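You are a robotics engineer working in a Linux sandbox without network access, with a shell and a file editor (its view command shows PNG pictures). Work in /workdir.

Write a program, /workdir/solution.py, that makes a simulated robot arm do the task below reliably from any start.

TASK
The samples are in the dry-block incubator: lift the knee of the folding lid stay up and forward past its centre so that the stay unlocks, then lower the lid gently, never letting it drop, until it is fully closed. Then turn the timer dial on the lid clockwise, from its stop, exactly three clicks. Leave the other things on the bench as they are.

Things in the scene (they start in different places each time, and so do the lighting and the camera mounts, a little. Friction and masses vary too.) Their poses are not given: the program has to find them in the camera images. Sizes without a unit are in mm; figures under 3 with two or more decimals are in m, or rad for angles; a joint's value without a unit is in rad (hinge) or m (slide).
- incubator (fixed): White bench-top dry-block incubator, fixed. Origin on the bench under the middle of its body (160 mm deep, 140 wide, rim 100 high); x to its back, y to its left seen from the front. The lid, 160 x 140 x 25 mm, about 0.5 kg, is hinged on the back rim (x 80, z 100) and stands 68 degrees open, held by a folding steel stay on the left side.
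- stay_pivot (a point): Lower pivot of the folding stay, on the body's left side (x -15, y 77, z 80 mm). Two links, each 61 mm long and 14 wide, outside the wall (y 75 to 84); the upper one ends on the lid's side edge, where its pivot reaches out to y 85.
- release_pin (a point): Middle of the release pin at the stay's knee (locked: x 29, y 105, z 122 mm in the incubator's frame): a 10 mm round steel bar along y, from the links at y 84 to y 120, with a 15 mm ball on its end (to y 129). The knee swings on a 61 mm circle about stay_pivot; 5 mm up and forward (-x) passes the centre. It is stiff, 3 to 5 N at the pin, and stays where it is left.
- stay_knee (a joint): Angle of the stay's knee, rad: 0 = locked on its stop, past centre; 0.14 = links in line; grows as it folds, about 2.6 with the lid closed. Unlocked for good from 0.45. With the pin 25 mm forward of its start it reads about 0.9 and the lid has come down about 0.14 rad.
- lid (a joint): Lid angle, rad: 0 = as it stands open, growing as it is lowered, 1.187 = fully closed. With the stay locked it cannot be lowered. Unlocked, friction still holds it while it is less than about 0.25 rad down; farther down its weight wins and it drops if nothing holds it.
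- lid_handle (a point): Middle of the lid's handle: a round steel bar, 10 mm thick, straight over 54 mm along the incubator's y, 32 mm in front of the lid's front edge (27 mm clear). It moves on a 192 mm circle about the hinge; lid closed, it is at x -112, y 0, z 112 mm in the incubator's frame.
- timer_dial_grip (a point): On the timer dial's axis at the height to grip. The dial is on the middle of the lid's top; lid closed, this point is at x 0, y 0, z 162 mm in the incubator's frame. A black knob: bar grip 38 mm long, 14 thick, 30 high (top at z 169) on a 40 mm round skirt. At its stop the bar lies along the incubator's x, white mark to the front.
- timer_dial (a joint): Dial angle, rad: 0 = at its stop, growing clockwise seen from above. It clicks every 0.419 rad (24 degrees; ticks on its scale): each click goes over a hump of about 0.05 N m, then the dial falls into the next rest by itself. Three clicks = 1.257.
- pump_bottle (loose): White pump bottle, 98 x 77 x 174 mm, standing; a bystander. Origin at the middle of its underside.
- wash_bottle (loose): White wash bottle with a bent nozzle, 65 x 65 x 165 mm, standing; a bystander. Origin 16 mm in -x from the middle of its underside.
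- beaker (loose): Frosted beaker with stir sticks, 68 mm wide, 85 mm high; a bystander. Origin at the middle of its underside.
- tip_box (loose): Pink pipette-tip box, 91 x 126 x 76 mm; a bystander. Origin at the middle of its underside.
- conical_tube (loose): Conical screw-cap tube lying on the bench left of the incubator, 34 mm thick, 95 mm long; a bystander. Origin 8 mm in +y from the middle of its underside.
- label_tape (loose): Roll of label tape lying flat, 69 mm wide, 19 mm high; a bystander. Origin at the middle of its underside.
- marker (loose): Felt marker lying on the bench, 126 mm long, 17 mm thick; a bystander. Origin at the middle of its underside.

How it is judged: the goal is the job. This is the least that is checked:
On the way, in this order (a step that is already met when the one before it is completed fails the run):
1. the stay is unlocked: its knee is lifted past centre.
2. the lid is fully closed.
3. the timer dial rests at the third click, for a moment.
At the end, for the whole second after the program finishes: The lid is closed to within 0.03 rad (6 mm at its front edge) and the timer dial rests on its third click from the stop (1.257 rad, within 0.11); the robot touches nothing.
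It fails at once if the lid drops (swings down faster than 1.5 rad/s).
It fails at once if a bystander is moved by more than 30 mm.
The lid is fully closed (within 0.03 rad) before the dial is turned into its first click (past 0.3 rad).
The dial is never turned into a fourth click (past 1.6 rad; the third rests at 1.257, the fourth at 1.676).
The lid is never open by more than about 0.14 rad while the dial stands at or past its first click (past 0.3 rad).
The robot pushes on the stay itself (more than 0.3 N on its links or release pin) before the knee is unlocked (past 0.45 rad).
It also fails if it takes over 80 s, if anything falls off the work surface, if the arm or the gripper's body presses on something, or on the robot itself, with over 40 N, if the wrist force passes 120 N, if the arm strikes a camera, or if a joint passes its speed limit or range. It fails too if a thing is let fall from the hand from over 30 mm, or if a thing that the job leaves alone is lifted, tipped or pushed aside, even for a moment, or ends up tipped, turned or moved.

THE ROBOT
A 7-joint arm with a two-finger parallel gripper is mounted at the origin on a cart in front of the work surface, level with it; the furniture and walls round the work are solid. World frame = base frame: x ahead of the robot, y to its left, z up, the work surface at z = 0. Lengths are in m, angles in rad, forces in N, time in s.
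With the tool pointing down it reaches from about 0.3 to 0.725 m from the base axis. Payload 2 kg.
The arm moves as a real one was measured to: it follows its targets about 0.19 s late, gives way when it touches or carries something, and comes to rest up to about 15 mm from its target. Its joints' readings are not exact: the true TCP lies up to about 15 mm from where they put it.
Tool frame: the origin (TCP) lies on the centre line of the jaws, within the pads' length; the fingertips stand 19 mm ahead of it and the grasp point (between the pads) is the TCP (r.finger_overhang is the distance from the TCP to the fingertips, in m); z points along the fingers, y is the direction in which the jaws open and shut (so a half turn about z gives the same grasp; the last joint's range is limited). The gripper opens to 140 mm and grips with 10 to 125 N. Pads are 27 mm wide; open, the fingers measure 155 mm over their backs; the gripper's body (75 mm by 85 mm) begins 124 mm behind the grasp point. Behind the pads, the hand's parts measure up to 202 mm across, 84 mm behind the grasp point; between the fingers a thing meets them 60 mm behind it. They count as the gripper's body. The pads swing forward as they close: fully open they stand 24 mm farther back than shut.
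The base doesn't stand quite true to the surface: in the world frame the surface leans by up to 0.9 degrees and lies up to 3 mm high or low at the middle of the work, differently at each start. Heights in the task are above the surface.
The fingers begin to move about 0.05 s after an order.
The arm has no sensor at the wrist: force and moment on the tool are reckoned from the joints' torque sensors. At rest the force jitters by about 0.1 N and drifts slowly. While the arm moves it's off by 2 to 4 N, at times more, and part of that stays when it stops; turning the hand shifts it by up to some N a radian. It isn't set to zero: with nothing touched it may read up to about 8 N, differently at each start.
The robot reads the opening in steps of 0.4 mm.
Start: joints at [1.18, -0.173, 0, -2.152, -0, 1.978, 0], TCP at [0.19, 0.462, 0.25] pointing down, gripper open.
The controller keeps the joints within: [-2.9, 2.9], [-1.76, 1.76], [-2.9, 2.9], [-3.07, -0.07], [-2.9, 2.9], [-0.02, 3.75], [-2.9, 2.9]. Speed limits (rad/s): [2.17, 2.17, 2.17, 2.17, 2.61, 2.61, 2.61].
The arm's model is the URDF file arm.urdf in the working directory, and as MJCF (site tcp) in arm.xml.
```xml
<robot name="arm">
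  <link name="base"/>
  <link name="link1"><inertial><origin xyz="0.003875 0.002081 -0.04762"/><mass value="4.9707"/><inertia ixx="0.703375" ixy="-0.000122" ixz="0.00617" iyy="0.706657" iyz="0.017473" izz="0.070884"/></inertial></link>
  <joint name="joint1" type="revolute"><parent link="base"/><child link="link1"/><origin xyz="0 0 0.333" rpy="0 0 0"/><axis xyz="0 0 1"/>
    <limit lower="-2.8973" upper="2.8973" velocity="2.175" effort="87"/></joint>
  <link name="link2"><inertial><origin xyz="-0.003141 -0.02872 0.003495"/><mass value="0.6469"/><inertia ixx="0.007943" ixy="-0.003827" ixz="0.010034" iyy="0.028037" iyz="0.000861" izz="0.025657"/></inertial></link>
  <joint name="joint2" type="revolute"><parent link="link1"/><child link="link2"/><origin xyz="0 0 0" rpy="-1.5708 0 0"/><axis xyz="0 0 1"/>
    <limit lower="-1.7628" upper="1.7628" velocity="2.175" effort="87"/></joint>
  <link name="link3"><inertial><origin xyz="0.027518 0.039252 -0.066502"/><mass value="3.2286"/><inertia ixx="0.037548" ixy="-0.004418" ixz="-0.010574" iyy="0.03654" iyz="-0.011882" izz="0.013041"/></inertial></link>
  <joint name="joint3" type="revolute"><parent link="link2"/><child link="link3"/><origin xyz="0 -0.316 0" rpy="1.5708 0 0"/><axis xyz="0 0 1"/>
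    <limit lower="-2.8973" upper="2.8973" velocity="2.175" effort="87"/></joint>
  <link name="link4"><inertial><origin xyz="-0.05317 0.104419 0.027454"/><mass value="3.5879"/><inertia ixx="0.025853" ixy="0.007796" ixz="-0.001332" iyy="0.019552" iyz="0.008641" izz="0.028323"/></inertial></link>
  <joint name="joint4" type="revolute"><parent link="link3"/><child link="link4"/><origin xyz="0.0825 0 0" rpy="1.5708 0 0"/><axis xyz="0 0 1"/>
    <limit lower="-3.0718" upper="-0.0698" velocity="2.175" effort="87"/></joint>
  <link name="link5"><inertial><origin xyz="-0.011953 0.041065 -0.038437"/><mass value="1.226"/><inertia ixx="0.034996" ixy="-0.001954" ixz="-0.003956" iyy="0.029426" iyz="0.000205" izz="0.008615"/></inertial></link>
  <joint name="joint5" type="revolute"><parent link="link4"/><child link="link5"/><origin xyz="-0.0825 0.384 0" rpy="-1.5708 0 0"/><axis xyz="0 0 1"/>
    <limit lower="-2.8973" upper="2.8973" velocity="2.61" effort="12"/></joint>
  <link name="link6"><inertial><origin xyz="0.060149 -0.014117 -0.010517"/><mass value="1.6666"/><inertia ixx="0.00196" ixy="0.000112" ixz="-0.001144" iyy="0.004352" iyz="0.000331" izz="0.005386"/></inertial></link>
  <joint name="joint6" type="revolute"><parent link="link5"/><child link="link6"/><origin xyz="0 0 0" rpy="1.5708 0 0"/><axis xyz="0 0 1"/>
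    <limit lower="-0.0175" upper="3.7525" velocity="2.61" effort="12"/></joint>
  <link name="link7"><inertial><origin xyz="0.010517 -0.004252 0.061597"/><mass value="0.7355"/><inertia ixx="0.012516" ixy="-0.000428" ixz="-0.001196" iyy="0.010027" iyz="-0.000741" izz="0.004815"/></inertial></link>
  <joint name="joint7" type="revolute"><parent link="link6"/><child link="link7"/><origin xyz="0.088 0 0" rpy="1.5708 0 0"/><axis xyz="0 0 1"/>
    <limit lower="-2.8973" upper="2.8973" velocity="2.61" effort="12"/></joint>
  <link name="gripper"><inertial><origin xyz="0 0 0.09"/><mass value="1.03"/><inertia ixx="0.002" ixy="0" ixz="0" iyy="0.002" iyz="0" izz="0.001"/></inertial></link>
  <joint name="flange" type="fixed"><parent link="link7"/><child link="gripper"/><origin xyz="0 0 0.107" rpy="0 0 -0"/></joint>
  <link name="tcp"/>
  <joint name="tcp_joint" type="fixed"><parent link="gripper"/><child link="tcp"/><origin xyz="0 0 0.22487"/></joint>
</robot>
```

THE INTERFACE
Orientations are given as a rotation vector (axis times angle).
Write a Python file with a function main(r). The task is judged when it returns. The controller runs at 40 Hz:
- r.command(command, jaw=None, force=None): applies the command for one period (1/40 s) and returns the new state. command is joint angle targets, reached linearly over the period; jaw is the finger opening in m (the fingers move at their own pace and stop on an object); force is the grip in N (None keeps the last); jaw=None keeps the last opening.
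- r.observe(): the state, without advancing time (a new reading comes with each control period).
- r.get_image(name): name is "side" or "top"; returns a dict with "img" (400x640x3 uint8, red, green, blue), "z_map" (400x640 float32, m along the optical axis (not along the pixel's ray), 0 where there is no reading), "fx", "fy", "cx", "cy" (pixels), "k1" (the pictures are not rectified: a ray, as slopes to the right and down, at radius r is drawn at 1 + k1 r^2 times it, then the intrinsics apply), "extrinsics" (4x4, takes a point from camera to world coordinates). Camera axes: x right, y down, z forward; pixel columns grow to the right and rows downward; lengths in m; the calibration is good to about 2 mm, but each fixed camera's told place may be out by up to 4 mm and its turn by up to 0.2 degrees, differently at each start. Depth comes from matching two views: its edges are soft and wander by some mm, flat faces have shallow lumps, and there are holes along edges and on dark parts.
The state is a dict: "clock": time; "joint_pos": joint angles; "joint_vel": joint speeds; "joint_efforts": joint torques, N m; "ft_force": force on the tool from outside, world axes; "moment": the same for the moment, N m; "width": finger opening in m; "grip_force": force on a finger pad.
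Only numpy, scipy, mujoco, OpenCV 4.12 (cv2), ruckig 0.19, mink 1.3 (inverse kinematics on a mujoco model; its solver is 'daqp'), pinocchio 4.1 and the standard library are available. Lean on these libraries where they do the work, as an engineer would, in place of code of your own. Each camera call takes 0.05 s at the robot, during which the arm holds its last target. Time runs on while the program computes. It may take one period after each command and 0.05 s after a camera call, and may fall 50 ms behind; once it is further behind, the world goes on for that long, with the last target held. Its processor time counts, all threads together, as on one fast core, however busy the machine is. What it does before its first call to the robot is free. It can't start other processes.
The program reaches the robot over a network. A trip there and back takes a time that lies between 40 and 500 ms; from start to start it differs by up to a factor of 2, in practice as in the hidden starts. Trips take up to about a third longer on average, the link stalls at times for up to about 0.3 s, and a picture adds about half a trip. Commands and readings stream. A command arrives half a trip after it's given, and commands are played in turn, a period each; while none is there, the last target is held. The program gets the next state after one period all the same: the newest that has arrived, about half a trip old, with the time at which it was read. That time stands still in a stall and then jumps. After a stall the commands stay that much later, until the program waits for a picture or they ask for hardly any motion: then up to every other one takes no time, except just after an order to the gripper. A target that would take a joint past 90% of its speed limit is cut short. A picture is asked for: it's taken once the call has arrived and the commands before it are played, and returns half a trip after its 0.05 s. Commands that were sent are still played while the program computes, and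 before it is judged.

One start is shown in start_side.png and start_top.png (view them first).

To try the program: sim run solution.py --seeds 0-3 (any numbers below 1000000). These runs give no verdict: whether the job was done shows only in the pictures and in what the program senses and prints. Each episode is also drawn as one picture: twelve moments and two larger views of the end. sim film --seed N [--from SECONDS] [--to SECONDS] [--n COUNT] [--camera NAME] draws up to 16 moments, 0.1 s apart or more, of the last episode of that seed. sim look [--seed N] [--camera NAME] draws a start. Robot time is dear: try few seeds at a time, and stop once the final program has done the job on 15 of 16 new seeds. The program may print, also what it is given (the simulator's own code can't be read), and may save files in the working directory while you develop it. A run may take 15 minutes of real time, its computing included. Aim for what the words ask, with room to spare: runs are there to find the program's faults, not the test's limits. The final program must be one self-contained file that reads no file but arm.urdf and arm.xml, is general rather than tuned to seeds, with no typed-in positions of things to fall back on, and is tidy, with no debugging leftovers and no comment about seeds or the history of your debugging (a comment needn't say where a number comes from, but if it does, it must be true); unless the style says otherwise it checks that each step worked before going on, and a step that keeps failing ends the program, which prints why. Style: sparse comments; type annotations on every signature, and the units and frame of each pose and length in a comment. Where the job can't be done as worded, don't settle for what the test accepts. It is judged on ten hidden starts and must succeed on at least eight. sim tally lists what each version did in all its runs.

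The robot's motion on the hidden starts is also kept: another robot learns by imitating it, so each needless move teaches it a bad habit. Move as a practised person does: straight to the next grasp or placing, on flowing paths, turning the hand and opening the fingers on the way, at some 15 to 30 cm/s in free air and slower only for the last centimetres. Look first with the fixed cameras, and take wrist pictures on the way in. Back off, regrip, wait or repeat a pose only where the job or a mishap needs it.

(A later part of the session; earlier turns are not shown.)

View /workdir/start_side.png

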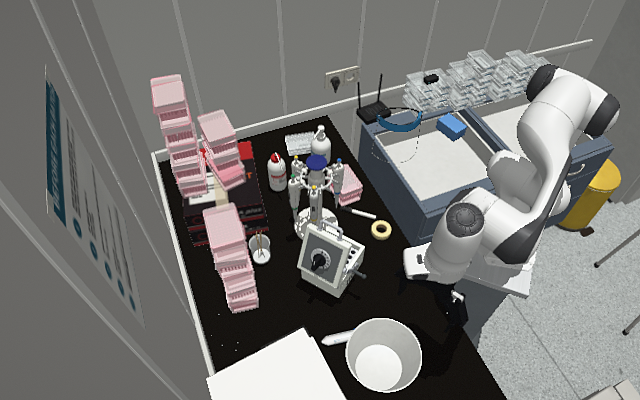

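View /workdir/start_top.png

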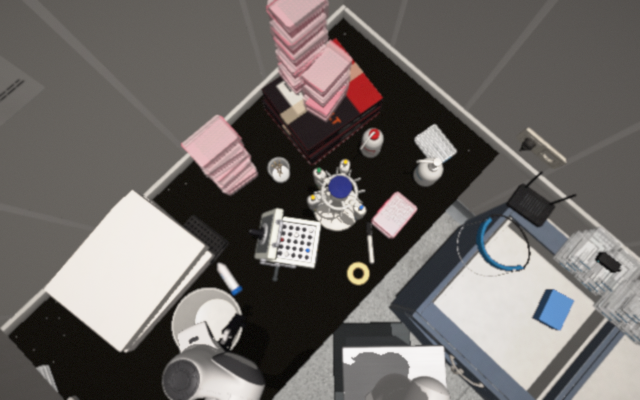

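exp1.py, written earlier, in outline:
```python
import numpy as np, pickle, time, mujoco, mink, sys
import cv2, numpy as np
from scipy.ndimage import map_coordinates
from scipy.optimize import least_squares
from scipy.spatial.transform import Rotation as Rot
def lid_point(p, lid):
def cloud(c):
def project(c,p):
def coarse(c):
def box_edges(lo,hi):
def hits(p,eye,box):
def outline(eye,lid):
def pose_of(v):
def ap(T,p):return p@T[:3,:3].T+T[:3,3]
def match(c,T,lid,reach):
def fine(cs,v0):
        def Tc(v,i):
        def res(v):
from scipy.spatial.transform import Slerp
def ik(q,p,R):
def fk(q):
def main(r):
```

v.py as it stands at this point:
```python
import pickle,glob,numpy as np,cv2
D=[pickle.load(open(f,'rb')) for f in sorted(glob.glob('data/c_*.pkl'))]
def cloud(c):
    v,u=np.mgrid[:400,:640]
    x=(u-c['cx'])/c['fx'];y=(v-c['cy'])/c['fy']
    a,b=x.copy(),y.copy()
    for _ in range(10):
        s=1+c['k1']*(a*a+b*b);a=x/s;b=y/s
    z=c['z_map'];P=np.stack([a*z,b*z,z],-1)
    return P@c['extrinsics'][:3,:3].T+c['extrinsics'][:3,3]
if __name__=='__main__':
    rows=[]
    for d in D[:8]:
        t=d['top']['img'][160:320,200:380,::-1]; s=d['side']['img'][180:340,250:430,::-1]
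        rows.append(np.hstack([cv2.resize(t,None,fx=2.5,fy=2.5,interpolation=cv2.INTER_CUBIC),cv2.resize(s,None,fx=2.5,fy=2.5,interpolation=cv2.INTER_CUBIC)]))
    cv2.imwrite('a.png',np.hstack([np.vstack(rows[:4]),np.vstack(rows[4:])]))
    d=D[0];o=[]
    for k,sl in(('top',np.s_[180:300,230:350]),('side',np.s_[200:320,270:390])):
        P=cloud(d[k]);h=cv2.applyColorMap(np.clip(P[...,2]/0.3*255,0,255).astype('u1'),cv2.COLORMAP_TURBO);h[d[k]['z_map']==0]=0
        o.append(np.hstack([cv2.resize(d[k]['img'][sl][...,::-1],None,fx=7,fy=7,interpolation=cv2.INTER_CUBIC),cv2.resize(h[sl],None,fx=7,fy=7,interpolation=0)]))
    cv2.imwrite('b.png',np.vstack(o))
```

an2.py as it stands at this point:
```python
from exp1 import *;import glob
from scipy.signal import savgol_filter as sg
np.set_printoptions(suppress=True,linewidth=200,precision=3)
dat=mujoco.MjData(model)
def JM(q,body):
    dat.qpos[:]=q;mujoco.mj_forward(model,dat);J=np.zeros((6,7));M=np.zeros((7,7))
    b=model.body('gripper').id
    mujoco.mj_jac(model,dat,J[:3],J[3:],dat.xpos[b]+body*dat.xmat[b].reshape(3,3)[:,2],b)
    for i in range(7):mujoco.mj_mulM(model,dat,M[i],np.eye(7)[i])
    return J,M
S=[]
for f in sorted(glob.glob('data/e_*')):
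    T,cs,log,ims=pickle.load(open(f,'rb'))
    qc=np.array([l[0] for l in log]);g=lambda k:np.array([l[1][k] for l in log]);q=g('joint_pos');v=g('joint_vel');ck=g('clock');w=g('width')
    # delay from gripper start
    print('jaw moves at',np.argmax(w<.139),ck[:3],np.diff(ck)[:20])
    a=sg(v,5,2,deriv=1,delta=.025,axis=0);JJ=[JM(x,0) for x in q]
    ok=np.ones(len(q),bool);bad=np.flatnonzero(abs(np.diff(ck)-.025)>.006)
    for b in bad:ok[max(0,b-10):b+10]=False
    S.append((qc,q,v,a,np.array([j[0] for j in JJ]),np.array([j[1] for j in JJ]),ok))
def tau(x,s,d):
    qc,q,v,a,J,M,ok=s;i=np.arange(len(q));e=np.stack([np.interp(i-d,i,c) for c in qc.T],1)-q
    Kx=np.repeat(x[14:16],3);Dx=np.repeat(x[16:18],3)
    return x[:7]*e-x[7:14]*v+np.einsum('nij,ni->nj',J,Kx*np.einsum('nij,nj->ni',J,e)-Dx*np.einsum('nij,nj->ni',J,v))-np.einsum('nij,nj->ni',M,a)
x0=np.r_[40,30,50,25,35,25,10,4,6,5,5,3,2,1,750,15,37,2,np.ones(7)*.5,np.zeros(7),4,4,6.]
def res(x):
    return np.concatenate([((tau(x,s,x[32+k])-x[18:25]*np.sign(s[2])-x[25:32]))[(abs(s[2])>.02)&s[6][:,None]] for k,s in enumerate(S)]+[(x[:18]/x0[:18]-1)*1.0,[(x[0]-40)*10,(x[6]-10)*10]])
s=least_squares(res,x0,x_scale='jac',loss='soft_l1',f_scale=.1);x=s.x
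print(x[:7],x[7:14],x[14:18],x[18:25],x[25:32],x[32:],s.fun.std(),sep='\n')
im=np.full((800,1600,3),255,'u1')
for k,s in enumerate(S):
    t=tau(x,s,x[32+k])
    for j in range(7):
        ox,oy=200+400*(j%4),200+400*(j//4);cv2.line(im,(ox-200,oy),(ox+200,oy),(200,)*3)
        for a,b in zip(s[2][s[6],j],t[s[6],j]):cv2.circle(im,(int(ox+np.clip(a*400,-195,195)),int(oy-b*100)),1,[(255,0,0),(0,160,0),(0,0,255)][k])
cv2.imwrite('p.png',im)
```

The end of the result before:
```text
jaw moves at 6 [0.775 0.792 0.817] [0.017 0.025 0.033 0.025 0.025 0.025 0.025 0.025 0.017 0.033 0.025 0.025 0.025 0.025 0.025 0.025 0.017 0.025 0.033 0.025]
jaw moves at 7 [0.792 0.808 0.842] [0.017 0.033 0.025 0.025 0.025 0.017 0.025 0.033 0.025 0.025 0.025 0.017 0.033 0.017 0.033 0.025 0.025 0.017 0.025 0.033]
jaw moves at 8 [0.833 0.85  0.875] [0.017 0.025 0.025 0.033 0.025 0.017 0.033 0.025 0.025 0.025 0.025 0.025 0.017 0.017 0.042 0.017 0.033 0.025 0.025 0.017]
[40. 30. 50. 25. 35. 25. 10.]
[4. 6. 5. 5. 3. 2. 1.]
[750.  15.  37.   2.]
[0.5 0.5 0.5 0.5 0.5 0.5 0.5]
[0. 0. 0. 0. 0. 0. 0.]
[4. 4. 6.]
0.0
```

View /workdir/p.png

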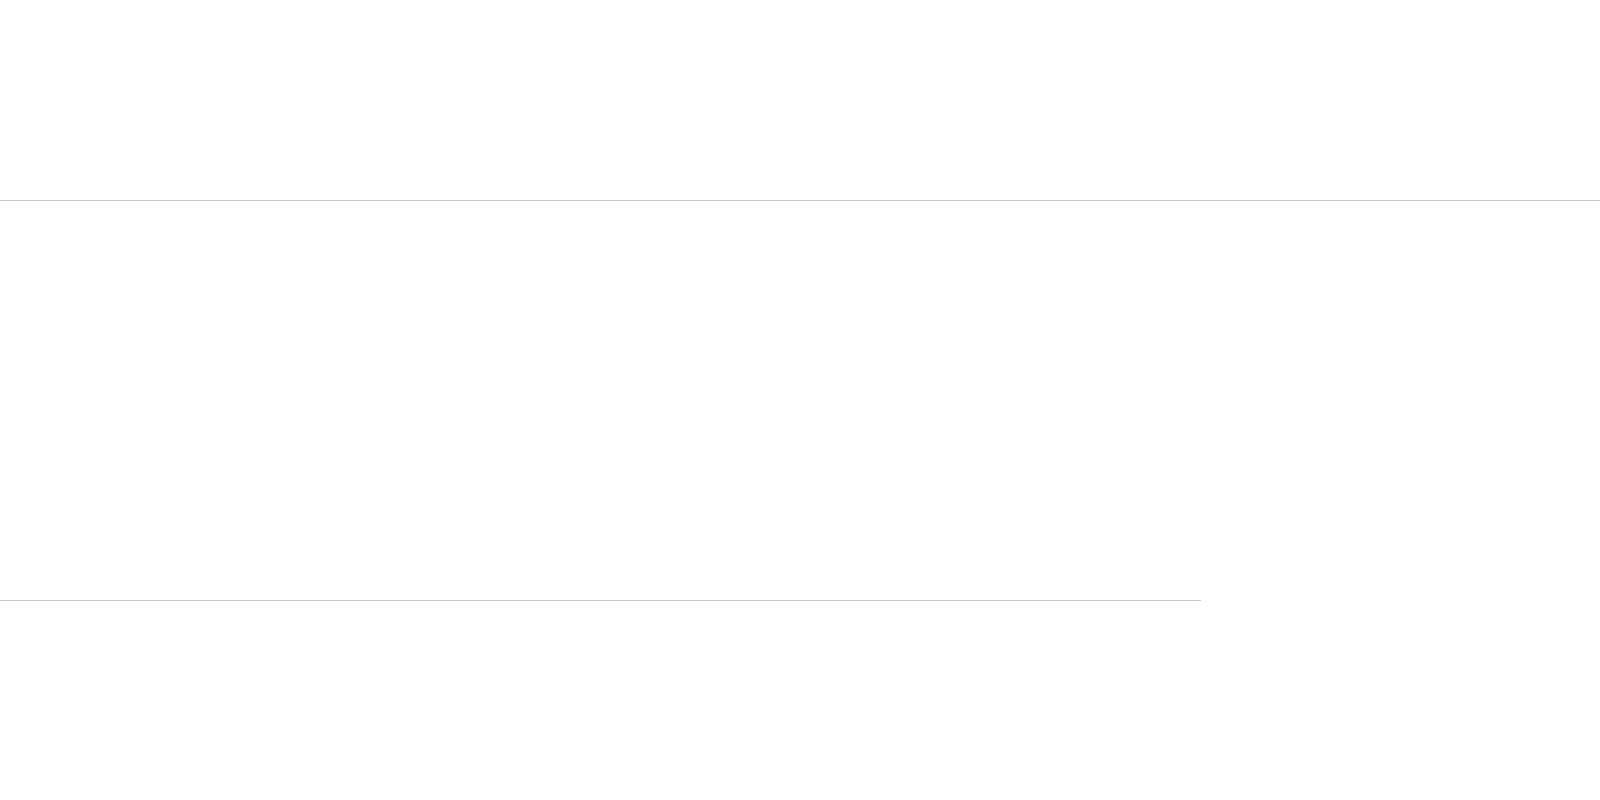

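```bash
cd /workdir; sed -i 's/>.006)/>.02)/' an2.py; python an2.py
```

View /workdir/p.png

```text
jaw moves at 6 [0.775 0.792 0.817] [0.017 0.025 0.033 0.025 0.025 0.025 0.025 0.025 0.017 0.033 0.025 0.025 0.025 0.025 0.025 0.025 0.017 0.025 0.033 0.025]
jaw moves at 7 [0.792 0.808 0.842] [0.017 0.033 0.025 0.025 0.025 0.017 0.025 0.033 0.025 0.025 0.025 0.017 0.033 0.017 0.033 0.025 0.025 0.017 0.025 0.033]
jaw moves at 8 [0.833 0.85  0.875] [0.017 0.025 0.025 0.033 0.025 0.017 0.033 0.025 0.025 0.025 0.025 0.025 0.017 0.017 0.042 0.017 0.033 0.025 0.025 0.017]
[39.993 22.028 19.744  9.443  6.518  6.927  2.631]
[8.102 4.593 5.304 2.718 1.27  0.968 0.562]
[186.048  -0.527  29.033  -0.163]
[0.5   0.672 0.234 0.469 0.101 0.105 0.044]
[ 0.145 -0.372 -0.071 -0.14   0.049 -0.038  0.001]
[4.053 4.586 6.789]
1.0379575811840767
```

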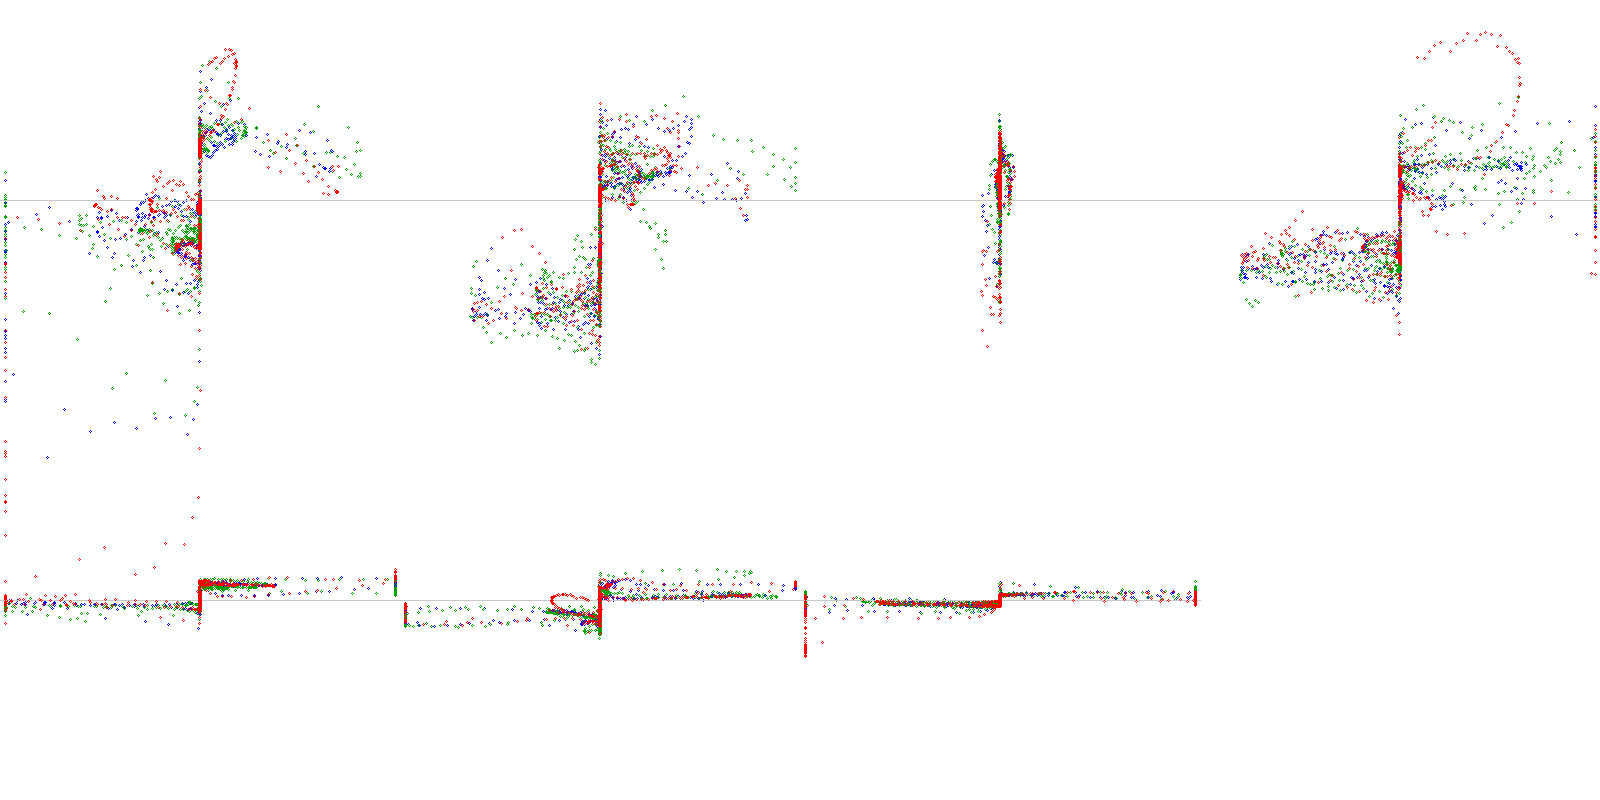

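```bash
cd /workdir; python - <<'E'
s=open('an2.py').read()
s=s.replace("    S.append(","    ok&=abs(v).max(1)<.5\n    S.append(").replace("(x[:18]/x0[:18]-1)*1.0,[(x[0]-40)*10,(x[6]-10)*10]","np.repeat((x[:7]/x0[:7]-1)*50,30)").replace("JM(x,0)","JM(x,float(sys.argv[1]))").replace("abs(s[2])>.02","abs(s[2])>.01")
open('an2.py','w').write(s)
E
for b in 0.22487 0.1 0; do python an2.py $b | tail -7; done
```

View /workdir/p.png

```text
[40.001 30.003 50.    24.998 34.999 24.999  9.999]
[  5.309   5.796 -38.562   5.827   5.238   2.415   1.542]
[199.289   1.864  19.628   0.259]
[0.552 0.619 1.041 0.654 0.78  0.84  0.227]
[ 0.147 -0.276  0.63  -0.464  0.185 -0.255  0.008]
[5.573 6.154 7.98 ]
0.23334304595218788
[39.999 30.002 50.    24.998 35.    24.999 10.   ]
[  5.233   6.468 -21.276   6.002   4.563   2.008   1.407]
[301.682   9.001  28.313   1.128]
[0.641 0.736 0.84  0.746 0.797 0.796 0.287]
[ 0.215 -0.42   0.574 -0.461  0.206 -0.231  0.026]
[6.325 6.878 8.632]
0.20919562862772875
[39.998 29.999 50.    25.    34.999 24.999 10.   ]
[5.827 7.228 2.901 5.895 4.265 1.923 1.354]
[378.753  10.894  35.032   1.221]
[0.756 0.885 0.392 0.81  0.808 0.719 0.302]
[ 0.247 -0.597  0.486 -0.398  0.228 -0.145  0.033]
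[6.763 7.28  9.036]
0.23214568818781514
```

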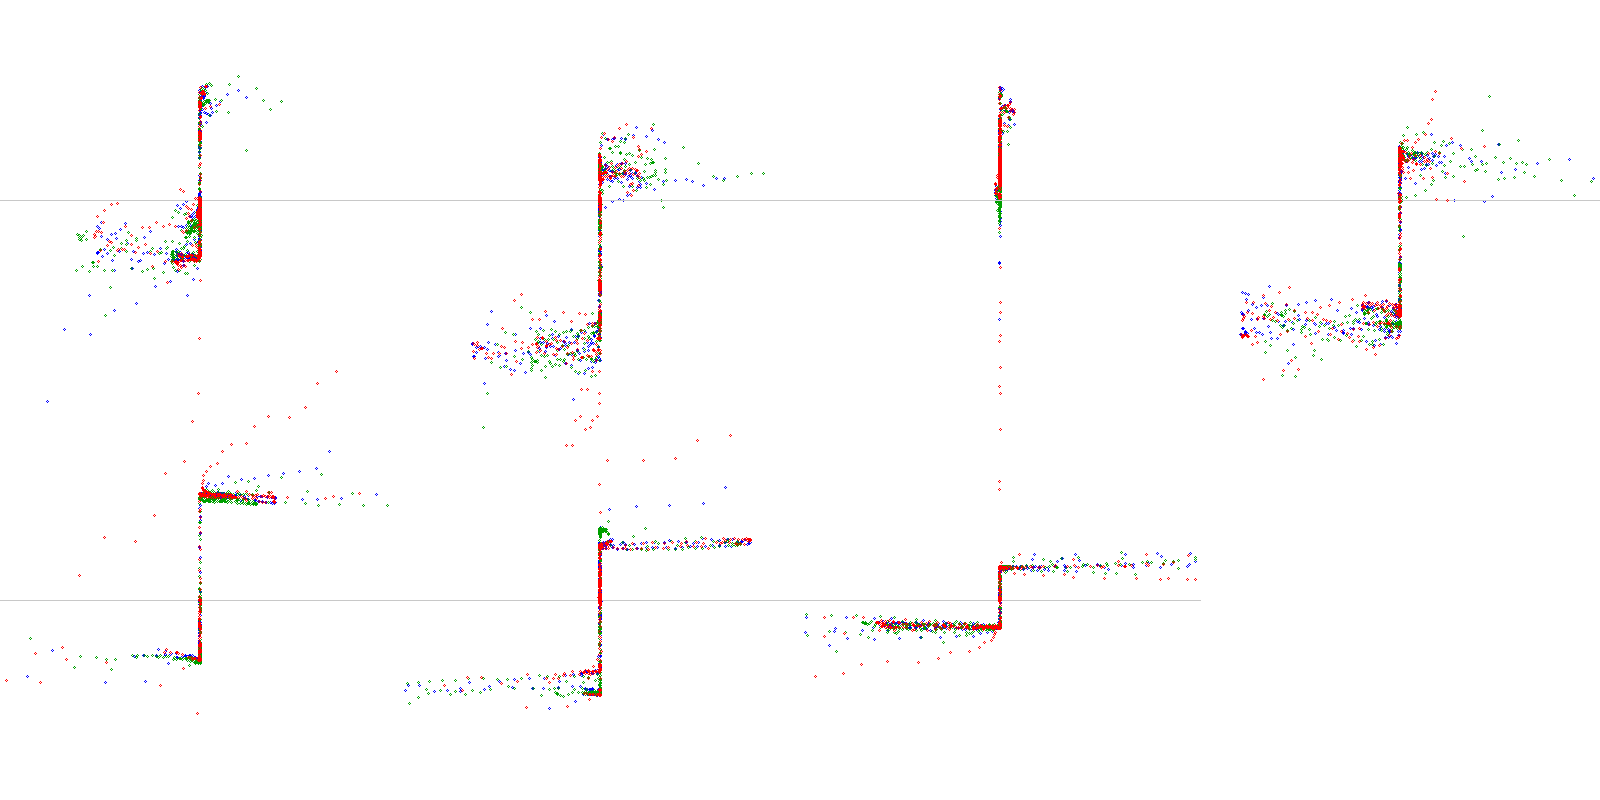

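```bash
cd /workdir; sed -i 's/np.repeat((x\[:7\]\/x0\[:7\]-1)\*50,30)/np.repeat((x[:7]\/x0[:7]-1)*50,30),np.repeat((x[14:18]\/[400,15,37,2]-1)*50,30)/' an2.py; python an2.py 0 | tail -7
cat > an3.py <<'E'
from exp1 import *;from v import D
rows=[]
for k in('top','side'):
  row=[]
  for d in D:
    c=d[k];P,R=fk(d['s']['joint_pos']);o=project(c,P+[0,0,.12]).astype(int)-60
    im=cv2.copyMakeBorder(c['img'],0,100,0,0,0)[o[1]:o[1]+120,o[0]:o[0]+120,::-1];im=cv2.resize(im,None,fx=4,fy=4,interpolation=cv2.INTER_CUBIC);im=(255*(im/255)**.7).astype('u1')
    for p in([0,0,0],[0,.09,-.085],[0,-.09,-.085],[0,0,-.225],[0,.07,-.005],[0,-.07,-.005]):cv2.circle(im,tuple(((project(c,P+R.apply(p))-o+.5)*4).astype(int)),2,(0,255,0),-1)
    row.append(im)
  rows+=[np.hstack(row[:4]),np.hstack(row[4:])]
cv2.imwrite('a.png',np.vstack(rows))
E
python an3.py
```

View /workdir/a.png

```text
[39.998 29.998 50.    25.001 34.999 24.999 10.   ]
[5.559 7.555 2.093 5.794 4.02  1.769 1.22 ]
[400.014  14.999  36.996   2.   ]
[0.771 0.884 0.432 0.802 0.859 0.784 0.336]
[ 0.26  -0.62   0.489 -0.409  0.233 -0.144  0.024]
[6.818 7.33  9.077]
0.2464912909317951
```

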